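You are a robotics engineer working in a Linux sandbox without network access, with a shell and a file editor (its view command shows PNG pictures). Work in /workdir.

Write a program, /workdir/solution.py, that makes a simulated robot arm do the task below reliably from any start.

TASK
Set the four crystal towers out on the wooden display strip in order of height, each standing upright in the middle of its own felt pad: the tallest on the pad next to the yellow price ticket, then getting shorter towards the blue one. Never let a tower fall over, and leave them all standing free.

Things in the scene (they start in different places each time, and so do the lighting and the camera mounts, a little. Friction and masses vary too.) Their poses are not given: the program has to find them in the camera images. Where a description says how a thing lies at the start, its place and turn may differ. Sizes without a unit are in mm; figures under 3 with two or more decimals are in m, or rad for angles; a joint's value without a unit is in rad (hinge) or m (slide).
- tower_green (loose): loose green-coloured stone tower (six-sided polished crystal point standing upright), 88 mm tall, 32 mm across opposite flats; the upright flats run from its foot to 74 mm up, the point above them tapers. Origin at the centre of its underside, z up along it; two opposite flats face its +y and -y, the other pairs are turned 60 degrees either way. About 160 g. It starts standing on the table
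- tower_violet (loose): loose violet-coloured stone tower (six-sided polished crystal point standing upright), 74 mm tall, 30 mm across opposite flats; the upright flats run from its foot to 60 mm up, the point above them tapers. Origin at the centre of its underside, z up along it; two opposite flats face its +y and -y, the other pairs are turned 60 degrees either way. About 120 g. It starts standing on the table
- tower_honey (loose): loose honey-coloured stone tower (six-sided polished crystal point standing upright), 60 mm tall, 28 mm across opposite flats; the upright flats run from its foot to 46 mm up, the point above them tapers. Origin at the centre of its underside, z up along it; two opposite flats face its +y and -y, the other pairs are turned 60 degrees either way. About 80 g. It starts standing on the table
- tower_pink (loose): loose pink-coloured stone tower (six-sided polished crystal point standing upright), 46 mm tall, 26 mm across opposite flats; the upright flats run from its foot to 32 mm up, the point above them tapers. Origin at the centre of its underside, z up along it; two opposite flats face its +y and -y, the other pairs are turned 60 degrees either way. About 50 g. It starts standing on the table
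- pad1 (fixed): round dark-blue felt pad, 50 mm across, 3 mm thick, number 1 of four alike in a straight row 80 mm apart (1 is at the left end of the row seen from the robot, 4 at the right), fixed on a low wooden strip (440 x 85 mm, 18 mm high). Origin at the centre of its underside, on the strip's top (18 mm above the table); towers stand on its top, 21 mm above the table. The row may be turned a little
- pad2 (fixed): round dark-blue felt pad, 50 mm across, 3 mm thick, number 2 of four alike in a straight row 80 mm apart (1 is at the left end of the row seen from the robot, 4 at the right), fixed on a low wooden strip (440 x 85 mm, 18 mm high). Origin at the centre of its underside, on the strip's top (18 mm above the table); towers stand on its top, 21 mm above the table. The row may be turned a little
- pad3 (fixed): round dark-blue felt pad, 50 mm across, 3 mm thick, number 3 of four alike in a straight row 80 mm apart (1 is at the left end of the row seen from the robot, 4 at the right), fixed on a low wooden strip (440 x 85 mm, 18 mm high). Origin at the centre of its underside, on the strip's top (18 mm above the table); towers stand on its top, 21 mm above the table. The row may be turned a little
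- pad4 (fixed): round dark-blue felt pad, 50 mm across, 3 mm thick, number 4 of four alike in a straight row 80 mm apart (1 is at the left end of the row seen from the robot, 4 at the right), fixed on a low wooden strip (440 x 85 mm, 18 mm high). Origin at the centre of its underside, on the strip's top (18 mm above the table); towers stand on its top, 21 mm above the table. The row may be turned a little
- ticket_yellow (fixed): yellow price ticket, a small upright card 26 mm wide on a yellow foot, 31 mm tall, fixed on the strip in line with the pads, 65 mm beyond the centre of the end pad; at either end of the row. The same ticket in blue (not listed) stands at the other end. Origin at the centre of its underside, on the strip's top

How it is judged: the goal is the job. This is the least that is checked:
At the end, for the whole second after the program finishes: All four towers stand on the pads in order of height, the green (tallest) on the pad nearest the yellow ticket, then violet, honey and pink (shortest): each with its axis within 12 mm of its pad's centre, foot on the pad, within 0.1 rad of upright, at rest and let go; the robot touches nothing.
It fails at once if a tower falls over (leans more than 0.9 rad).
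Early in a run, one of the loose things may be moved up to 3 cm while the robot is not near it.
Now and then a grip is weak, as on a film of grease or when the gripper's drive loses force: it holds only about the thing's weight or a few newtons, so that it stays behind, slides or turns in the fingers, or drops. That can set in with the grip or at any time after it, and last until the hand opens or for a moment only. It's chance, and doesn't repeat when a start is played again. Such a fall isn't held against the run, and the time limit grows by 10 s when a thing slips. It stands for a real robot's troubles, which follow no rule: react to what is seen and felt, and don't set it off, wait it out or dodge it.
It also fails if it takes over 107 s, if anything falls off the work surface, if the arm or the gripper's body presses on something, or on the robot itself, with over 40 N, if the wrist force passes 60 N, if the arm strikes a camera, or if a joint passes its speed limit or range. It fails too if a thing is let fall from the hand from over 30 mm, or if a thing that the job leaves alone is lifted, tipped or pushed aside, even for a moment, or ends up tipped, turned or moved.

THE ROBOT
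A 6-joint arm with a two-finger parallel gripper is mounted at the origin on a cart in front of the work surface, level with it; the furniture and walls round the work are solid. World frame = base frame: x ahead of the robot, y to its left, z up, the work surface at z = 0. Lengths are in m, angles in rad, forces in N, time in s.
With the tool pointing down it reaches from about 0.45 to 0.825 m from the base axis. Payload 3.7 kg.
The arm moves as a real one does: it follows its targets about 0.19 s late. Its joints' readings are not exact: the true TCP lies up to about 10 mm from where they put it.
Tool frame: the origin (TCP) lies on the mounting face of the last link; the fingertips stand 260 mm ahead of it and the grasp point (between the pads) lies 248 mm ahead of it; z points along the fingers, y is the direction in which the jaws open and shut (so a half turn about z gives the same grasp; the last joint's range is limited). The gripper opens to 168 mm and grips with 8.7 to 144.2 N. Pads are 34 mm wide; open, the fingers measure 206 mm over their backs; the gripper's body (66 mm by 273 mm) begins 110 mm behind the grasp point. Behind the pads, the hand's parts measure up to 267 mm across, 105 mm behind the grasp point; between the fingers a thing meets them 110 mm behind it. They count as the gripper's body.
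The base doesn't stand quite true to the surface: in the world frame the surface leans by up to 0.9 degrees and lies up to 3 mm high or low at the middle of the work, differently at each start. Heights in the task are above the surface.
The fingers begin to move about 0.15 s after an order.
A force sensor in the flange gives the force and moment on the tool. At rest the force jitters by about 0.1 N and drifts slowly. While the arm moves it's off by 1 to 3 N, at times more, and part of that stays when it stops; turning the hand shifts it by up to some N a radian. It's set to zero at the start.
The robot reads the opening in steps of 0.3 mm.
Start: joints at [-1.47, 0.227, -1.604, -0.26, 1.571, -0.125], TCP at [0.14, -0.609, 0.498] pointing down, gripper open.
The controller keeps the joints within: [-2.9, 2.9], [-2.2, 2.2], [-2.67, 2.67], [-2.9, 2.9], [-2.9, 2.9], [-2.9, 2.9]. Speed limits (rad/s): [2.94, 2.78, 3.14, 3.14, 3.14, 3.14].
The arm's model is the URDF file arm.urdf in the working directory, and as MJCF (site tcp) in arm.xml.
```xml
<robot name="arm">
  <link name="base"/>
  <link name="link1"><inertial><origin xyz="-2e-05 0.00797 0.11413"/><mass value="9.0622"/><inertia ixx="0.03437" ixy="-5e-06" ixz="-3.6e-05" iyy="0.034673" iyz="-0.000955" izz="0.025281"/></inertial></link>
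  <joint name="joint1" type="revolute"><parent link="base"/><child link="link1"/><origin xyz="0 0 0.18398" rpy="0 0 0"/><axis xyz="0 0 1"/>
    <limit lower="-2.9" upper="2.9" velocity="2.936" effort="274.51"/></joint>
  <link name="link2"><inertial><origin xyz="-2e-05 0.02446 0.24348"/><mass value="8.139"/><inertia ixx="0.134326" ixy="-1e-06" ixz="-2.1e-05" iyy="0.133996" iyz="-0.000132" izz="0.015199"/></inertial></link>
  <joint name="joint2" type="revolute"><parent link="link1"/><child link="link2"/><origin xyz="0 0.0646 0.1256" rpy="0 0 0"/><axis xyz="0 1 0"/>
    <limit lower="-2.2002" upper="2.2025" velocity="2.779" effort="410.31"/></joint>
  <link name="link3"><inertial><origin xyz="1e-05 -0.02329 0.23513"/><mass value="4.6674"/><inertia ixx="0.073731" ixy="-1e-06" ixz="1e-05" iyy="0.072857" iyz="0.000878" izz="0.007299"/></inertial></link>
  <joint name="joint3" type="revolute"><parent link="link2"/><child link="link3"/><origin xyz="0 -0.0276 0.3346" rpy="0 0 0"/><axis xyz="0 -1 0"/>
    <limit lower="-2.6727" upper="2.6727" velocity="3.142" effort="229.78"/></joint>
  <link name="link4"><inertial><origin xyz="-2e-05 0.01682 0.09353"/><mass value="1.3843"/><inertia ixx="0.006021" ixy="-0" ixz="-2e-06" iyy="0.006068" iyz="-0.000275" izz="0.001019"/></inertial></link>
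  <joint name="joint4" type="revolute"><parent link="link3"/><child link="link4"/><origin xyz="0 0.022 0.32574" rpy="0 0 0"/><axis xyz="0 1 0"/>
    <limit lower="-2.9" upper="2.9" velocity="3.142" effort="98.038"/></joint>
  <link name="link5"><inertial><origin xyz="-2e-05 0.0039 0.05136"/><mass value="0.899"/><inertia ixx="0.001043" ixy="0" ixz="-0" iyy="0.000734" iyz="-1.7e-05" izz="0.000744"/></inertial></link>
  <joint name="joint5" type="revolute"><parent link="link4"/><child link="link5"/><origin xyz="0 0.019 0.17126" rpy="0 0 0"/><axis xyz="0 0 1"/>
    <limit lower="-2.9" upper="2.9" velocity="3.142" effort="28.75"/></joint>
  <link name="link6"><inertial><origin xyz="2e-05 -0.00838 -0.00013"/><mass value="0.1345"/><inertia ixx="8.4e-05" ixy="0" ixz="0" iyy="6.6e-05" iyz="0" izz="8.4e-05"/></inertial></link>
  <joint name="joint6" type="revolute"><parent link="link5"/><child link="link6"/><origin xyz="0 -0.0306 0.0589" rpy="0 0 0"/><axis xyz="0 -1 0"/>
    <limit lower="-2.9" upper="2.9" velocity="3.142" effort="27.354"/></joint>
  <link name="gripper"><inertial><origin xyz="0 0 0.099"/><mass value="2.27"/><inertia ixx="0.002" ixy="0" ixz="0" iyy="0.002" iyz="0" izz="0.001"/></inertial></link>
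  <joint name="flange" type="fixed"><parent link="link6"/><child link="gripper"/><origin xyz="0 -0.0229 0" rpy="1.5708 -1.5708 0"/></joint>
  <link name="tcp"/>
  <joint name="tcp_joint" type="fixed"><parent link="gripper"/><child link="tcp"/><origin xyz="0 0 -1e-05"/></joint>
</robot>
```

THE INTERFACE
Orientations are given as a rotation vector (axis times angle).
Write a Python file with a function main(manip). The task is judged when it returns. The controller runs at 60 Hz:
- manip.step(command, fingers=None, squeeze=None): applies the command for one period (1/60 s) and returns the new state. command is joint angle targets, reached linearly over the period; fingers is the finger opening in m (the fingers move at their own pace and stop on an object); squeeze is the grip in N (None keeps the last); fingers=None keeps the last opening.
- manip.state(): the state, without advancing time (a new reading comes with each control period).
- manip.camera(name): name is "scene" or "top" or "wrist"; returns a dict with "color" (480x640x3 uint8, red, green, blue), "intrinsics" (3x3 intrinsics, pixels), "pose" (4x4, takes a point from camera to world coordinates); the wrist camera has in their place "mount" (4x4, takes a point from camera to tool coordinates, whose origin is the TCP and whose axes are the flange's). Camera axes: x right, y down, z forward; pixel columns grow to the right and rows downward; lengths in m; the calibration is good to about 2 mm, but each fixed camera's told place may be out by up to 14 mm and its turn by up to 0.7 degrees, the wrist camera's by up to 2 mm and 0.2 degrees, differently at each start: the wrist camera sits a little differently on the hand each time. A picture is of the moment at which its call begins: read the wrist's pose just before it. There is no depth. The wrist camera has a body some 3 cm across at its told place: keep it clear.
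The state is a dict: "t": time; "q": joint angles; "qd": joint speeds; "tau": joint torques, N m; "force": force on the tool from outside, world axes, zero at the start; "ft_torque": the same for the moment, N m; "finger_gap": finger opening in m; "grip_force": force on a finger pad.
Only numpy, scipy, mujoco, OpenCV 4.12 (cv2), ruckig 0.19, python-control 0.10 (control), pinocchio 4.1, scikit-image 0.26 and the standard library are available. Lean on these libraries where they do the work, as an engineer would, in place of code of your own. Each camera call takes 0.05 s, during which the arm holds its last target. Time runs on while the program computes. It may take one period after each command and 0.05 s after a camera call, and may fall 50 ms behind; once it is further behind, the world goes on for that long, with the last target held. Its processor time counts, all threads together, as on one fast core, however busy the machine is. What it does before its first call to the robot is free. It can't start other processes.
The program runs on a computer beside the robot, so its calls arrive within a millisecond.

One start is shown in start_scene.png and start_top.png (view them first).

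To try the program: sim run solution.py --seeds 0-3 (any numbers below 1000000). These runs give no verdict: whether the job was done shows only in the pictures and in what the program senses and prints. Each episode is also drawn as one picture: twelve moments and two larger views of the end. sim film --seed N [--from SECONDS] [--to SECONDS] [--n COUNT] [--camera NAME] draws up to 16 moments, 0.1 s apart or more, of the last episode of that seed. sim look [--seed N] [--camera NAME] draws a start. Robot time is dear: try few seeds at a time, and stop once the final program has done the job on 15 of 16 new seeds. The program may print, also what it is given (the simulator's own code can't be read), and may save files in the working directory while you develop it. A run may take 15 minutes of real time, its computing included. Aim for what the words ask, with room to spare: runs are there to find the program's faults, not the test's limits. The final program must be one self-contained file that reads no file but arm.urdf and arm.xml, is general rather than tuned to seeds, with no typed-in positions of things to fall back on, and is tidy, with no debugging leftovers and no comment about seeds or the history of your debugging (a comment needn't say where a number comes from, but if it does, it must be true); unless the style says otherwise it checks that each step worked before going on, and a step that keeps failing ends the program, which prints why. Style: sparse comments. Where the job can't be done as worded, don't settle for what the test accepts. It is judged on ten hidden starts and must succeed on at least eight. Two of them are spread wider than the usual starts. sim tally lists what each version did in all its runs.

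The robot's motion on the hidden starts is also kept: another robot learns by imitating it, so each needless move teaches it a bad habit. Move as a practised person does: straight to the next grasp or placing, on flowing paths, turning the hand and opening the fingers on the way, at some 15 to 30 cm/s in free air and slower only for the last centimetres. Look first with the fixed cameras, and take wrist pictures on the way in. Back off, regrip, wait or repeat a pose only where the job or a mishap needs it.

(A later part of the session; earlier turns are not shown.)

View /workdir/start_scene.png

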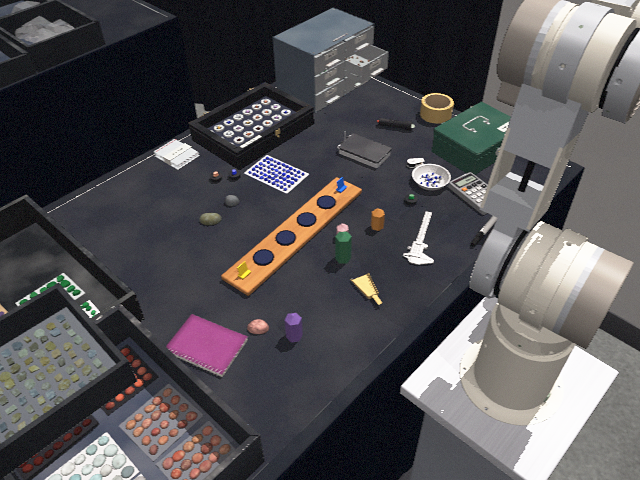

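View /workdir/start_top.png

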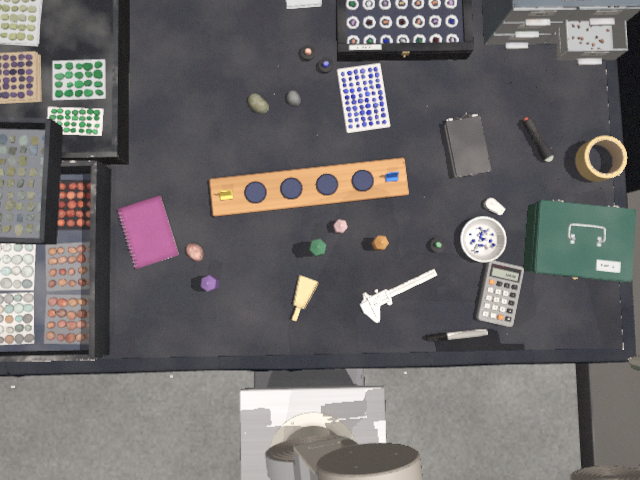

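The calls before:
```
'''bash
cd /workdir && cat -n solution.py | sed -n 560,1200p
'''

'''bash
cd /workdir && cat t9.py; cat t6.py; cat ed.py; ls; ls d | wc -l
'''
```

```text
   560	        things += [moved(frame(self.row), ticket) for ticket in TICKETS]
   561	        if not self.on_strip(pose):
   562	            things.append(self.clutter[apart(self.clutter, pose) < 0.08])
   563	        local = moved(np.linalg.inv(frame(pose)), np.vstack(things))
   564	        half = tower.opening(play) / 2 + FINGER_THICKNESS
   565	        fingers = ((-FINGER_WIDTH / 2, -half, -TIP), (FINGER_WIDTH / 2, half, 0.11))
   566	        outside = np.vstack([np.maximum(low - local, local - high) for low, high in (fingers, BODY_BOX, CAMERA_BOX)])
   567	        return np.min(np.linalg.norm(np.maximum(outside, 0), axis=1) + np.minimum(outside.max(axis=1), 0))
   568	
   569	    def floor(self, path):
   570	        """The lowest safe height of the hand at each pose of a path."""
   571	        tips = hang = tip_depth(path[:, 4])
   572	        girth = 0.056
   573	        if self.held:
   574	            hang = np.maximum(tips, -moved(frame(self.grip), self.held.shape())[:, 2].min())
   575	            girth += 0.035 * self.held.lying
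   576	        things = [(t.pose, t.top) for t in self.towers if t is not self.held]
   577	        things += [(moved(frame(self.row), [0, y, 0]), self.row[2] + TICKET_TOP) for y in TICKET_Y]
   578	        lowest = self.row[2] + PAD_TOP + hang + 0.018
   579	        for centre, top in things:
   580	            distance = apart(path, centre)
   581	            lowest = np.maximum(lowest, (distance < 0.076) * (top + tips + 0.008))
   582	            lowest = np.maximum(lowest, (distance < girth) * (top + hang + 0.008))
   583	        return lowest
   584	
   585	
   586	# ---------------------------------------------------------------- motion
   587	
   588	def stroke(change, speed=CRUISE, periods=0):
   589	    """A straight, jerk-limited change of pose, as offsets for each control period."""
   590	    distance = max(np.linalg.norm(change[:3]), 0.18 * abs(change[3]), 0.35 * abs(change[4]), 1e-4)
   591	    move = ruckig.InputParameter(1)
   592	    move.current_position, move.target_position = [0.0], [distance]
   593	    move.max_velocity, move.max_acceleration, move.max_jerk = [speed], [0.9], [6.0]
   594	    trajectory = ruckig.Trajectory(1)
   595	    ruckig.Ruckig(1).calculate(move, trajectory)
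   596	    count = max(int(np.ceil(trajectory.duration / DT)), periods)
   597	    times = np.arange(1, count + 1) / count * trajectory.duration
   598	    return np.outer([trajectory.at_time(t)[0][0] / distance for t in times], change)
   599	
   600	
   601	def astray(path, pose):
   602	    """Which poses of a path are not straight above or below a given one."""
   603	    return np.linalg.norm((path - pose) * (1, 1, 0, 0.05, 0.05), axis=-1) > 0.002
   604	
   605	
   606	class Arm:
   607	    """Follows a plan of hand poses. Moves are added onto the plan, so overlapping ones blend."""
   608	
   609	    def __init__(self, manip):
   610	        self.model = mujoco.MjModel.from_xml_path("arm.xml")
   611	        self.data = mujoco.MjData(self.model)
   612	        self.manip = manip
   613	        self.state = manip.state()
   614	        self.q = np.array(self.state["q"])
   615	        self.target = pose_of(self.hand())
   616	        self.plan = np.empty((0, 5))
   617	        self.fingers, self.squeeze = None, SQUEEZE
   618	
   619	    def tool(self, q):
   620	        self.data.qpos[:] = q
   621	        mujoco.mj_kinematics(self.model, self.data)
   622	        site = self.data.site("tcp")
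   623	        return np.block([[site.xmat.reshape(3, 3), site.xpos[:, None]], [np.eye(4)[3]]])
   624	
   625	    def hand(self):
   626	        return self.tool(self.state["q"]) @ np.linalg.inv(TOOL_IN_HAND)
   627	
   628	    def solve(self, pose, q):
   629	        """The joint angles for a hand pose close to that of the given ones."""
   630	        goal, jac = frame(pose) @ TOOL_IN_HAND, np.zeros((6, 6))
   631	        for _ in range(2):
   632	            tool = self.tool(q)
   633	            turn = Rotation.from_matrix(goal[:3, :3] @ tool[:3, :3].T).as_rotvec()
   634	            mujoco.mj_comPos(self.model, self.data)
   635	            mujoco.mj_jacSite(self.model, self.data, jac[:3], jac[3:], self.model.site("tcp").id)
   636	            error = np.r_[goal[:3, 3] - tool[:3, 3], turn]
   637	            q = q + jac.T @ np.linalg.solve(jac @ jac.T + 1e-5 * np.eye(6), error)
   638	        return q
   639	
   640	    def within_limits(self, q):
   641	        return np.all(np.abs(q) < self.model.jnt_range[:, 1] - 0.02)
   642	
   643	    @property
   644	    def gap(self):
   645	        return self.state["finger_gap"]
   646	
   647	    @property
   648	    def push(self):
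   649	        return self.state["force"][2]
   650	
   651	    @property
   652	    def end(self):
   653	        return (self.plan[-1] if len(self.plan) else self.target).copy()
   654	
   655	    def planned(self, count):
   656	        """The next poses of the plan, holding the last one."""
   657	        return np.vstack([self.plan, np.tile(self.end, (count, 1))])[:count]
   658	
   659	    def add(self, offsets, delay=0):
   660	        self.plan = self.planned(max(len(self.plan), delay + len(offsets)))
   661	        self.plan[delay:delay + len(offsets)] += offsets
   662	        self.plan[delay + len(offsets):] += offsets[-1]
   663	
   664	    def halt(self, overrun=0.6):
   665	        """Drop the plan, drawing the target back towards where the trailing arm is, but never down."""
   666	        back = (1 - overrun) * (pose_of(self.hand()) - self.target)
   667	        back[2] = max(back[2], 0)
   668	        self.plan = np.linspace(self.target, self.target + back, 6)[1:]
   669	
   670	    def step(self):
   671	        pose = self.plan[0] if len(self.plan) else self.target
   672	        q = self.solve(pose, self.q)
   673	        excess = np.abs(q - self.q).max() / (JOINT_SPEED * DT)
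   674	        if excess > 15 or not self.within_limits(q):
   675	            raise Failure("the path leaves the arm's reach")
   676	        if excess > 1:
   677	            self.q, self.target = self.q + (q - self.q) / excess, self.target + (pose - self.target) / excess
   678	        else:
   679	            self.q, self.target, self.plan = q, pose, self.plan[1:]
   680	        self.state = self.manip.step(self.q, fingers=self.fingers, squeeze=self.squeeze)
   681	
   682	    def picture(self):
   683	        """Take a wrist picture, hurrying before and after it so that the arm keeps its pace."""
   684	        if len(self.plan) > 3:
   685	            ahead = self.planned(9)
   686	            hurried = np.stack([(ahead[0::3] + ahead[1::3]) / 2, ahead[2::3]], axis=1).reshape(6, 5)
   687	            self.plan = np.vstack([hurried, self.plan[9:]])
   688	            for _ in range(3):
   689	                self.step()
   690	        self.state = self.manip.state()
   691	        return self.view(self.manip.camera("wrist"))
   692	
   693	    def view(self, shot):
   694	        q = self.state["q"]
   695	        tool = self.tool(q)
   696	        drift = tool @ np.linalg.inv(self.tool(q + EXPOSURE * self.state["qd"]))
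   697	        return View(shot, tool @ shot["mount"], self.hand(), self.gap, drift)
   698	
   699	
   700	# ---------------------------------------------------------------- the job
   701	
   702	class Job:
   703	    def __init__(self, manip):
   704	        self.manip = manip
   705	        self.arm = Arm(manip)
   706	        self.home = self.arm.end
   707	        self.scene = self.survey()
   708	        self.jaw_centre = 0.0  # where the wrist camera sees the middle of the jaws
   709	        self.origin = None  # the held tower's pose when it was grasped
   710	        self.play = PLAY
   711	        self.slips = 0  # in the present grip
   712	        self.watch_grip = False
   713	        self.push_limit = np.inf
   714	        self.lowest_grasp = -np.inf
   715	
   716	    def fixed_view(self, name, correction=np.eye(4)):
   717	        shot = self.manip.camera(name)
   718	        return View(shot, correction @ shot["pose"])
   719	
   720	    def survey(self):
   721	        for _ in range(TRIES):
   722	            try:
   723	                return Scene(self.fixed_view("top"), self.fixed_view("scene"))
   724	            except Mishap as mishap:
   725	                reason = mishap
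   726	        raise Failure(reason)
   727	
   728	    def look(self, slipped=False):
   729	        return self.scene.update(self.arm.picture(), slipped)
   730	
   731	    def gripping(self):
   732	        return self.arm.gap > self.scene.held.width - 0.004
   733	
   734	    def grip_is_sound(self):
   735	        return self.arm.state["grip_force"] > 0.85 * self.arm.squeeze
   736	
   737	    def step(self):
   738	        self.arm.step()
   739	        if self.scene.held and not self.gripping():
   740	            raise Mishap("it slipped out of the fingers")
   741	        if self.watch_grip and not self.grip_is_sound():
   742	            raise Mishap("the grip went weak")
   743	        if self.arm.push > self.push_limit:
   744	            raise Mishap("the fingers came down on something")
   745	
   746	    def run_until(self, periods_left=0):
   747	        while len(self.arm.plan) > periods_left:
   748	            self.step()
   749	
   750	    def wait_for(self, condition, seconds):
   751	        for _ in range(int(seconds / DT)):
   752	            if condition():
   753	                return True
   754	            self.step()
   755	        return condition()
   756	
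   757	    def settle(self):
   758	        self.run_until()
   759	        self.wait_for(lambda: np.abs(self.arm.state["q"] - self.arm.q).max() < 0.008, 0.5)
   760	
   761	    # ---- planning
   762	
   763	    def awkwardness(self, tower, pose, now, inertia, play=PLAY):
   764	        room = self.scene.room(tower, pose, play)
   765	        cramped = 250 * max(0, 0.016 - room) + 750 * max(0, 0.004 - room)
   766	        return cramped + inertia * abs(pose[3] - now) + 0.6 * abs(pose[3] - bearing(pose) / 2)
   767	
   768	    def grasp_pose(self, tower, hold):
   769	        yaw = hold.yaw + wrap(tower.pose[3] - hold.yaw, np.pi if tower.lying else np.pi / 3)
   770	        lift = TIP + 0.005 - tower.width / 2 if tower.lying else 0
   771	        lift = max(lift, self.lowest_grasp - tower.pose[2])
   772	        return np.r_[moved(frame(np.r_[tower.pose[:3], yaw, 0]), [hold.offset, -self.jaw_centre, lift]), yaw, 0]
   773	
   774	    def hold_room(self, tower, hold):
   775	        return self.scene.room(tower, self.grasp_pose(tower, hold), hold.play)
   776	
   777	    def best_hold(self, tower, now, inertia=0.5):
   778	        """The hold that leaves the fingers room with the least turning."""
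   779	        period = np.pi if tower.lying else np.pi / 3
   780	        yaws = now + wrap(tower.pose[3] - now, period) + period * np.arange(-4, 5)
   781	        offsets = (0, -0.008, 0.008) + (-0.016, 0.016, -tower.below, tower.below) * tower.lying
   782	        holds = [Hold(yaw, offset, play) for yaw in yaws if abs(yaw - bearing(tower.pose)) < 1.9
   783	                 for offset in offsets for play in (PLAY, TIGHT_PLAY)]
   784	        return min(holds, key=lambda hold: 80 * abs(hold.offset) + 350 * (PLAY - hold.play)
   785	                   + self.awkwardness(tower, self.grasp_pose(tower, hold), now, inertia, hold.play))
   786	
   787	    def best_room(self, tower):
   788	        return self.hold_room(tower, self.best_hold(tower, 0))
   789	
   790	    def place_pose(self, place, yaw, pitch=0.0):
   791	        """The hand pose that brings the held tower's origin to a place, at a given pitch."""
   792	        grip = self.scene.grip
   793	        pose = np.r_[place, yaw, pitch - grip[4]]
   794	        pose[:3] = moved(frame(pose), -grip[:3])
   795	        return pose
   796	
   797	    def cross(self, goal, least_height=0.0, speed=CRUISE):
   798	        """Plan the way to above a goal, moving off as soon as the hand is high enough."""
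   799	        arm, start = self.arm, self.arm.end
   800	        across = stroke((goal - start) * (1 - UP), speed)
   801	        progress = np.linalg.norm(across, axis=1) / max(np.linalg.norm(across[-1]), 1e-9)
   802	        radii = np.linalg.norm((start + across)[:, :2], axis=1)
   803	        k = np.argmin(radii)
   804	        shortfall = min(NEAREST, radii[0], radii[-1]) - radii[k]
   805	        if shortfall > 0:  # bow the path round the robot's base
   806	            bow = progress * (1 - progress)
   807	            across[:, :2] += np.outer(bow / max(bow[k], 0.12), (start + across[k])[:2] * shortfall / radii[k])
   808	        path = start + across
   809	        floor = self.scene.floor(path)
   810	        rise = max(floor.max() + 0.018, least_height) - start[2]
   811	        if rise > 0:
   812	            arm.add(stroke(rise * UP, min(speed, CLIMB)))
   813	        elif 0.03 < -rise < 0.5 * apart(goal, start):
   814	            across[:, 2] = rise * progress
   815	        heights = arm.planned(len(path) + len(arm.plan))[:, 2]
   816	        floor = np.where(astray(path, start), floor, -1)
   817	        arm.add(across, next(d for d in itertools.count() if np.all(heights[d:d + len(path)] >= floor)))
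   818	
   819	    def aim(self, goal):
   820	        """Bend the rest of the plan so that it ends above a goal."""
   821	        self.arm.add(stroke((goal - self.arm.end) * (1 - UP), periods=len(self.arm.plan)))
   822	
   823	    def descend(self, height, speed=CLIMB):
   824	        """Plan the way down, beginning as early as the things below allow."""
   825	        arm, end = self.arm, self.arm.end
   826	        down = stroke((height - end[2]) * UP, speed)
   827	        path = arm.planned(len(arm.plan) + len(down))
   828	        headroom = np.where(astray(path, end), np.maximum(path[:, 2] - self.scene.floor(path), 0), 1)
   829	        drop = np.r_[-down[:, 2], np.full(len(path), -down[-1, 2])]
   830	        arm.add(down, next(d for d in itertools.count() if np.all(drop[:len(path) - d] <= headroom[d:])))
   831	
   832	    # ---- picking and placing
   833	
   834	    def open_for(self, tower, play):
   835	        self.play, self.arm.fingers = play, tower.opening(play)
   836	
   837	    def reach(self, tower):
   838	        """Bring the open fingers round a tower, refining its pose on the way in."""
   839	        arm, scene = self.arm, self.scene
   840	        hold = self.best_hold(tower, arm.end[3] if scene.corrected else 0, 3 if tower.mishaps else 0.5)
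   841	        self.open_for(tower, hold.play)
   842	        change = self.grasp_pose(tower, hold) - arm.end
   843	        if arm.end[2] - TIP < tower.top + 0.02 and np.linalg.norm(change * (1, 1, 0, 0.02, 1)) < 0.009:
   844	            self.push_limit = arm.push + 8
   845	            arm.add(stroke(change, GENTLE))  # the fingers are round it already
   846	            self.run_until(2)
< truncated lines 288-352 >
...[2] + 0.006, 1)
   912	            check()
   913	            self.jaw_centre = scene.grip[1]
   914	        for periods_left in (64, 32):
   915	            if len(arm.plan) > periods_left + 6:
   916	                self.run_until(periods_left)
   917	                check()
   918	        self.aim(self.place_pose(destination(), yaw))
   919	        height = self.place_pose(destination(), yaw)[2]
   920	        self.descend(height + 0.006, min(speed, CLIMB))
   921	        if len(arm.plan) > 14:
   922	            self.run_until(14)
   923	            check()
   924	        self.set_down(tower, self.place_pose(destination(), yaw)[2], 0.009 if self.slips else 0.005)
   925	
   926	    def set_down(self, tower, height, margin):
   927	        """Creep down from a margin above a hand height until the tower is felt to touch, and let go."""
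   928	        arm = self.arm
   929	        arm.add(stroke((height + margin - arm.end[2]) * UP, GENTLE, len(arm.plan)))
   930	        arm.add(stroke(-(margin + 0.008) * UP, CREEP), max(0, len(arm.plan) - 8))
   931	        pushes = []
   932	        for _ in range(len(arm.plan) + 12):
   933	            near = arm.hand()[2, 3] < height + margin + 0.005
   934	            self.watch_grip &= not near
   935	            self.step()
   936	            pushes.append(arm.push)
   937	            if len(pushes) > 8 and np.mean(pushes[-2:]) - np.median(pushes[-12:-3]) > (3 if near else 8):
   938	                break
   939	        arm.halt(overrun=0)
   940	        tower.pose = pose_of(arm.hand() @ frame(self.scene.grip))
   941	        self.let_go(tower)
   942	
   943	    def let_go(self, tower):
   944	        arm, scene = self.arm, self.scene
   945	        if tower.lying and not is_lying(tower.pose):
   946	            tower.lying, tower.pose[3] = False, tower.pose[3] + np.pi / 6  # it was gripped by its edges
   947	        tower.pose[4] = np.sign(tower.pose[4]) * np.pi / 2 * tower.lying
   948	        tower.cov = spread(0.002, 0.002, 0.004 if tower.lying else 0.002, 0.1, FIXED)
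   949	        scene.held, self.watch_grip = None, False
   950	        closed = arm.gap
   951	        self.open_for(tower, PLAY if scene.room(tower, arm.target) > 0.004 else TIGHT_PLAY)
   952	        self.run_until()
   953	        scene.notice_shifts(self.fixed_view("top", scene.correction))
   954	        if not self.wait_for(lambda: arm.gap > closed + 0.004, 1.5):
   955	            raise Failure("the fingers do not open")
   956	
   957	    def withdraw(self, tower):
   958	        """Rise off a tower that was let go, and check that it is seen where it was left."""
   959	        arm, start = self.arm, self.arm.end[2]
   960	        rise = max(tower.top + tip_depth(arm.end[4]) + 0.028 - start, 0.02)
   961	        arm.add(stroke(rise * UP, CLIMB))
   962	        for share in (0.3, 0.7, 0.99):
   963	            self.wait_for(lambda: arm.target[2] > start + share * rise, 1)
   964	            if tower in self.look():
   965	                return
   966	        raise Mishap("it is not seen as it was left")
   967	
   968	    def miss(self, tower):
   969	        return apart(tower.pose, self.scene.seat(tower))
   970	
   971	    def deliver(self, tower):
   972	        arm, scene = self.arm, self.scene
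   973	        if not scene.held:
   974	            self.reach(tower)
   975	            self.grasp(tower)
   976	        elif not self.grip_is_sound() or self.slips > 1 or scene.grip[2] < -0.5 * tower.above:
   977	            refuge = self.refuge(tower)
   978	            if refuge is not None:  # too poor a grip to go on with: stand it down to grip afresh
   979	                self.carry(tower, lambda: refuge)
   980	                self.look()
   981	                return
   982	        self.carry(tower, lambda: scene.seat(tower))
   983	        self.withdraw(tower)
   984	
   985	    # ---- mishaps
   986	
   987	    def refuge(self, tower):
   988	        """The nearest place to stand the held tower, or None if its pad is about as near."""
   989	        scene = self.scene
   990	        below = np.r_[tower.pose[:2], scene.row[2] + tower.below]
   991	        free = (not scene.on_strip(below) and not scene.cluttered(below, tower.radius + 0.012)
   992	                and scene.room(tower, np.r_[below, self.arm.end[3], 0]) > 0.008)
   993	        place = below if free and apart(below, self.origin) > 0.01 else self.origin[:3]
   994	        return place if apart(place, tower.pose) + 0.04 < self.miss(tower) else None
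   995	
   996	    def resting(self, tower):
   997	        """Whether the held tower, when last seen, had its foot on something."""
   998	        near_origin = apart(tower.pose, self.origin) < 0.015
   999	        return tower.pose[2] - 0.004 < (self.origin[2] if near_origin else self.scene.level(tower.pose) + tower.below)
  1000	
  1001	    def recover(self, tower):
  1002	        """Stop, and find out how the tower is: still held, standing or fallen."""
  1003	        arm, scene = self.arm, self.scene
  1004	        if arm.push > self.push_limit:
  1005	            arm.halt(overrun=0)
  1006	            arm.add(stroke(max(tower.top + TIP + 0.03 - arm.end[2], 0.02) * UP, CLIMB))
  1007	        else:
  1008	            arm.halt()
  1009	        self.watch_grip, self.push_limit, self.lowest_grasp = False, np.inf, -np.inf
  1010	        suspects = [tower]
  1011	        if scene.held and self.gripping() and scene.grip[2] < -0.006 and self.resting(tower):
  1012	            self.let_go(tower)
  1013	        elif scene.held:
  1014	            self.slips += 1
  1015	            for _ in range(16):
  1016	                if self.gripping():
  1017	                    arm.step()
  1018	            if self.gripping():
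  1019	                self.look(slipped=True)
  1020	                passed = self.grip_is_sound() and self.slips == 1 and scene.grip[2] > -0.007
  1021	                if not tower.lying and (passed or not self.resting(tower)):
  1022	                    return
  1023	                self.let_go(tower)
  1024	            else:
  1025	                tower.pose = pose_of(arm.hand() @ frame(scene.grip))
  1026	                tower.pose[2] = scene.level(tower.pose) + (tower.width / 2 if tower.lying else tower.below)
  1027	                tower.pose[4] *= tower.lying
  1028	                tower.cov, tower.dropped, scene.held = None, True, None
  1029	                suspects += [t for t in scene.towers if t is not tower and apart(t.pose, tower.pose) < 0.1]
  1030	        self.open_for(tower, self.play)
  1031	        self.run_until()
  1032	        self.wait_for(lambda: arm.gap > arm.fingers - 0.004, 1)
  1033	        for suspect in suspects:
  1034	            suspect.done = False
  1035	        seen = self.look()
  1036	        for suspect in suspects:
  1037	            if suspect not in seen:
  1038	                seen += self.locate(suspect)
  1039	
  1040	    def locate(self, tower):
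  1041	        """Find a lost tower from above it, or else from the top camera with the arm out of the way.
  1042	
  1043	        Returns the towers seen on the way.
  1044	        """
  1045	        arm, scene = self.arm, self.scene
  1046	        tower.dropped = True
  1047	        place = tower.pose[:2] * np.clip(NEAREST / np.hypot(*tower.pose[:2]), 1, None)
  1048	        self.cross(np.r_[place, 0, arm.end[3], 0], scene.row[2] + 0.19)
  1049	        self.settle()
  1050	        view = arm.picture()
  1051	        found = scene.identify(view, tower, 0.16)
  1052	        seen = scene.update(view)
  1053	        if not found and tower not in seen:
  1054	            self.cross(self.home, self.home[2])
  1055	            self.settle()
  1056	            if not scene.identify(self.fixed_view("top", scene.correction), tower, 0.35):
  1057	                raise Failure(f"the {tower.colour} tower is lost")
  1058	        return seen
  1059	
  1060	    def raising_pose(self, tower):
  1061	        """A hand pose over free table, in front of the row, with room to lean either way."""
  1062	        scene = self.scene
  1063	        spots = moved(frame(scene.row), box(np.arange(-0.24, -0.08, 0.02), np.arange(-0.21, 0.22, 0.03), [0.024]))
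  1064	        poses = [np.r_[spot, bearing(spot) + side * np.pi / 2 + skew, 0]
  1065	                 for spot in spots for side in (-1, 1) for skew in (0, -0.3, 0.3)
  1066	                 if NEAREST - 0.02 < np.hypot(*spot[:2]) < 0.56 and abs(spot[1]) < 0.18]
  1067	
  1068	        def cost(pose):
  1069	            room = min(scene.room(tower, pose + lean * PITCH) for lean in (-LEAN, 0, LEAN))
  1070	            ends = moved(frame(pose), box(np.linspace(-0.04, 0.04, 5), [0], [0]))
  1071	            near = scene.clutter[apart(scene.clutter, pose) < 0.1]
  1072	            bed = min((apart(near, end).min(initial=1) for end in ends)) - tower.radius
  1073	            return (400 * max(0, 0.025 - min(room, bed + 0.01)) + 3 * apart(pose, tower.pose)
  1074	                    + 0.4 * abs(pose[3] - self.arm.end[3]))
  1075	
  1076	        best = min(poses, key=cost)
  1077	        if min(scene.room(tower, best + lean * PITCH) for lean in (-LEAN, LEAN)) < 0.004:
  1078	            raise Failure(f"there is no room to stand the {tower.colour} tower up")
  1079	        return best
  1080	
  1081	    def pull_clear(self, tower):
  1082	        """Pinch the upper side of a tower that lies against the strip, and draw it away."""
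  1083	        arm, scene = self.arm, self.scene
  1084	        self.lowest_grasp = scene.row[2] + PAD_TOP + TIP + 0.001
  1085	        self.reach(tower)
  1086	        self.lowest_grasp, self.push_limit = -np.inf, np.inf
  1087	        arm.fingers = 0.0
  1088	        self.wait_for(self.grip_is_sound, 0.6)
  1089	        across = frame(scene.row)[:3, 0]
  1090	        away = np.r_[0.04 * np.sign(across @ (tower.pose - scene.row)[:3]) * across, 0, 0]
  1091	        arm.add(stroke(away, GENTLE))
  1092	        self.settle()
  1093	        tower.pose, tower.cov = tower.pose + away, None
  1094	        self.open_for(tower, PLAY)
  1095	        self.wait_for(lambda: arm.gap > arm.fingers - 0.004, 1)
  1096	        self.withdraw(tower)
  1097	
  1098	    def lay_out(self, tower):
  1099	        """Move a fallen tower to where it can be stood up, and leave the open fingers just above it."""
  1100	        arm, scene = self.arm, self.scene
  1101	        self.reach(tower)
  1102	        self.grasp(tower)
  1103	        spot = self.raising_pose(tower)
  1104	        goal = self.place_pose(np.r_[spot[:2], scene.row[2] + tower.width / 2], spot[3], scene.grip[4])
  1105	        self.cross(goal)
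  1106	        self.descend(goal[2] + 0.015, 2 * GENTLE)
  1107	        self.run_until(8)
  1108	        self.set_down(tower, goal[2], 0.015)
  1109	        arm.add(stroke(0.025 * UP, GENTLE))
  1110	        self.settle()
  1111	        if tower not in self.look() or apart(tower.pose, spot) > 0.02:
  1112	            raise Mishap("it is not seen where it was laid")
  1113	
  1114	    def stand_up(self, tower):
  1115	        """Grip a fallen tower with the hand leaning towards its point, and swing it upright."""
  1116	        arm, scene = self.arm, self.scene
  1117	        beside_strip = abs(moved(np.linalg.inv(frame(scene.row)), tower.pose[:3])[0]) < 0.1
  1118	        if beside_strip and not scene.on_strip(tower.pose) and self.best_room(tower) < 0.003:
  1119	            self.pull_clear(tower)
  1120	        self.lay_out(tower)
  1121	        point = frame(tower.pose)[:3, 2] * (1, 1, 0)
  1122	        sense = np.sign(point @ frame(arm.end)[:3, 0])
  1123	        yaw = arm.end[3] + wrap(tower.pose[3] - arm.end[3], np.pi)
  1124	        offset = [sense * max(-0.006, tip_depth(LEAN) + 0.005 - tower.below), -self.jaw_centre,
  1125	                  tip_depth(LEAN) + 0.0035 - tower.width / 2]
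  1126	        change = np.r_[moved(frame(np.r_[tower.pose[:3], yaw, 0]), offset), yaw, sense * LEAN] - arm.end
  1127	        arm.add(stroke(change * (1 - UP)))
  1128	        arm.add(stroke(change * UP, GENTLE / 3), len(arm.plan) - 20)
  1129	        self.run_until(30)
  1130	        self.push_limit = arm.push + 10
  1131	        self.settle()
  1132	        self.grasp(tower)
  1133	
  1134	        start, table = arm.end, tower.pose[2] - tower.width / 2
  1135	        swing = -(scene.grip[4] + start[4]) * PITCH
  1136	        arm.add(stroke((tower.below + 0.015) * UP, CLIMB))
  1137	        arm.add(stroke(swing), 14)
  1138	        self.settle()
  1139	        if tower not in self.look() and tower.mishaps < 3:
  1140	            arm.add(stroke(-swing))
  1141	            arm.add(stroke((start[2] + 0.015 - arm.end[2]) * UP, GENTLE), len(arm.plan))
  1142	            self.run_until(8)
  1143	            self.set_down(tower, start[2], 0.015)
  1144	            raise Mishap("it is not seen upright in the fingers")
  1145	        goal = self.place_pose(np.r_[tower.pose[:2], table + tower.below], start[3])
  1146	        arm.add(stroke(goal + 0.012 * UP - arm.end, GENTLE))
  1147	        self.set_down(tower, goal[2], 0.012)
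  1148	        self.withdraw(tower)
  1149	
  1150	    def next_tower(self):
  1151	        """One in trouble first; otherwise the tallest that the fingers have room for."""
  1152	        waiting = [t for t in self.scene.towers if not t.done]
  1153	        urgent = [t for t in waiting if t is self.scene.held or t.lying or self.scene.on_strip(t.pose)]
  1154	        if self.scene.held or urgent:
  1155	            return self.scene.held or urgent[0]
  1156	        return next((t for t in waiting if self.best_room(t) > 0.004), None) or max(waiting, key=self.best_room)
  1157	
  1158	    def run(self):
  1159	        scene = self.scene
  1160	        while not all(tower.done for tower in scene.towers):
  1161	            tower = self.next_tower()
  1162	            try:
  1163	                self.stand_up(tower) if tower.lying else self.deliver(tower)
  1164	            except Mishap as mishap:
  1165	                print(f"{tower.colour} tower: {mishap}")
  1166	                tower.mishaps += 1
  1167	                if tower.mishaps > TRIES and not scene.held:
  1168	                    raise Failure(f"the {tower.colour} tower keeps going wrong") from mishap
  1169	                self.recover(tower)
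  1170	            for t in scene.towers:
  1171	                if not (t.done or t.lying or t is scene.held) and self.miss(t) < CENTRED:
  1172	                    t.done = True
  1173	                    print(f"{t.colour} tower placed, seen {self.miss(t) * 1000:.1f} mm from the middle of its pad")
  1174	        if self.arm.end[2] - TIP < tower.top + 0.015:
  1175	            self.arm.add(stroke((tower.top + TIP + 0.028 - self.arm.end[2]) * UP, CLIMB))
  1176	        self.settle()
  1177	
  1178	
  1179	def main(manip):
  1180	    try:
  1181	        Job(manip).run()
  1182	    except Failure as failure:
  1183	        print(f"stopped: {failure}")
```

```text
from solution import *
import pickle,glob
L=list(pickle.load(open('d/looks.pkl','rb')).items())
for f in sorted(glob.glob('d/r1[5-9]?????.pkl')):
    R=pickle.load(open(f,'rb')); L.append((f[3:10],dict(top=R['pics'][0][2],scene=R['pics'][1][2])))
for s,o in L:
  for g in (1,):
    V=lambda k:View({**o[k],'color':np.clip(o[k]['color']*float(g),0,255).astype(np.uint8)},o[k]['pose'])
    top,scene=V('top'),V('scene'); row=find_row(top); line=''
    for c in TOWERS:
        tower=Tower(c); r=[]
        for _, guess in top.search(tower, np.r_[0.8 * row[:2], tower.below, 0, 0], top.covered, 0.5, count=5):
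            if not NEAREST - 0.1 < np.hypot(*guess[:2]) < FARTHEST + 0.03: continue
            a, guess = top.search(tower, guess, top.covered, 0.01)[0]; b=scene.search(tower, guess, scene.covered, 0.05)[0][0]; m=top.fit_tower(tower, guess, top.covered).closeness
            r.append((.35*a+.15*b+.5*m,a,b,m))
        r=sorted(r)[::-1]+[(0,0,0,0)]
        line+=f' {c[0]} {r[0][0]:.2f}/{r[1][0]:.2f}'
    print(s,line,np.round(r[0][1:],2),np.round(r[1][1:],2))
from solution import *
import pickle
L=pickle.load(open('d/looks.pkl','rb')); r=np.random.default_rng(0); bad=0;n=0
for s,o in L.items():
    V=lambda k,g:View({**o[k],'color':np.clip(o[k]['color']*g,0,255).astype(np.uint8)},o[k]['pose'])
    ref=Scene(V('top',1),V('scene',1))
    for i in range(8):
        g=r.uniform(.6,1.3)*r.uniform(.9,1.1,3); n+=1
        try:
            S=Scene(V('top',g),V('scene',g)); e=[apart(a.pose,b.pose) for a,b in zip(S.towers,ref.towers)]
            if max(e)>.005 or S.towers[0].pad!=ref.towers[0].pad or apart(S.row,ref.row)>.003: print(s,g.round(2),np.round(e,3)); bad+=1
        except Mishap as m: print(s,g.round(2),m); bad+=1
print(bad,n)
s=open('solution.py').read()
def rep(a,b):
    global s
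    assert s.count(a)==1,(s.count(a),a)
    s=s.replace(a,b)
def between(a,b,new):
    global s
    assert s.count(a)==1,a
    i=s.index(a); j=s.index(b,i); s=s[:i]+new+s[j:]
def save(): open('solution.py','w').write(s)
L
an.py
arm.urdf
arm.xml
calib.py
d
dev.py
dev_lay.py
ed.py
laytest.py
m.png
m0.png
m1.png
m2.png
m3.png
m4.png
m5.png
mkdev.py
mock.py
p.png
p0.png
p1.png
p2.png
p3.png
p4.png
p5.png
pics
probe.py
rp.py
solution.py
start_scene.png
start_top.png
t1.py
t2.py
t3.py
t4.py
t5.py
t6.py
t7.py
t8.py
t9.py
vis.py
27
```

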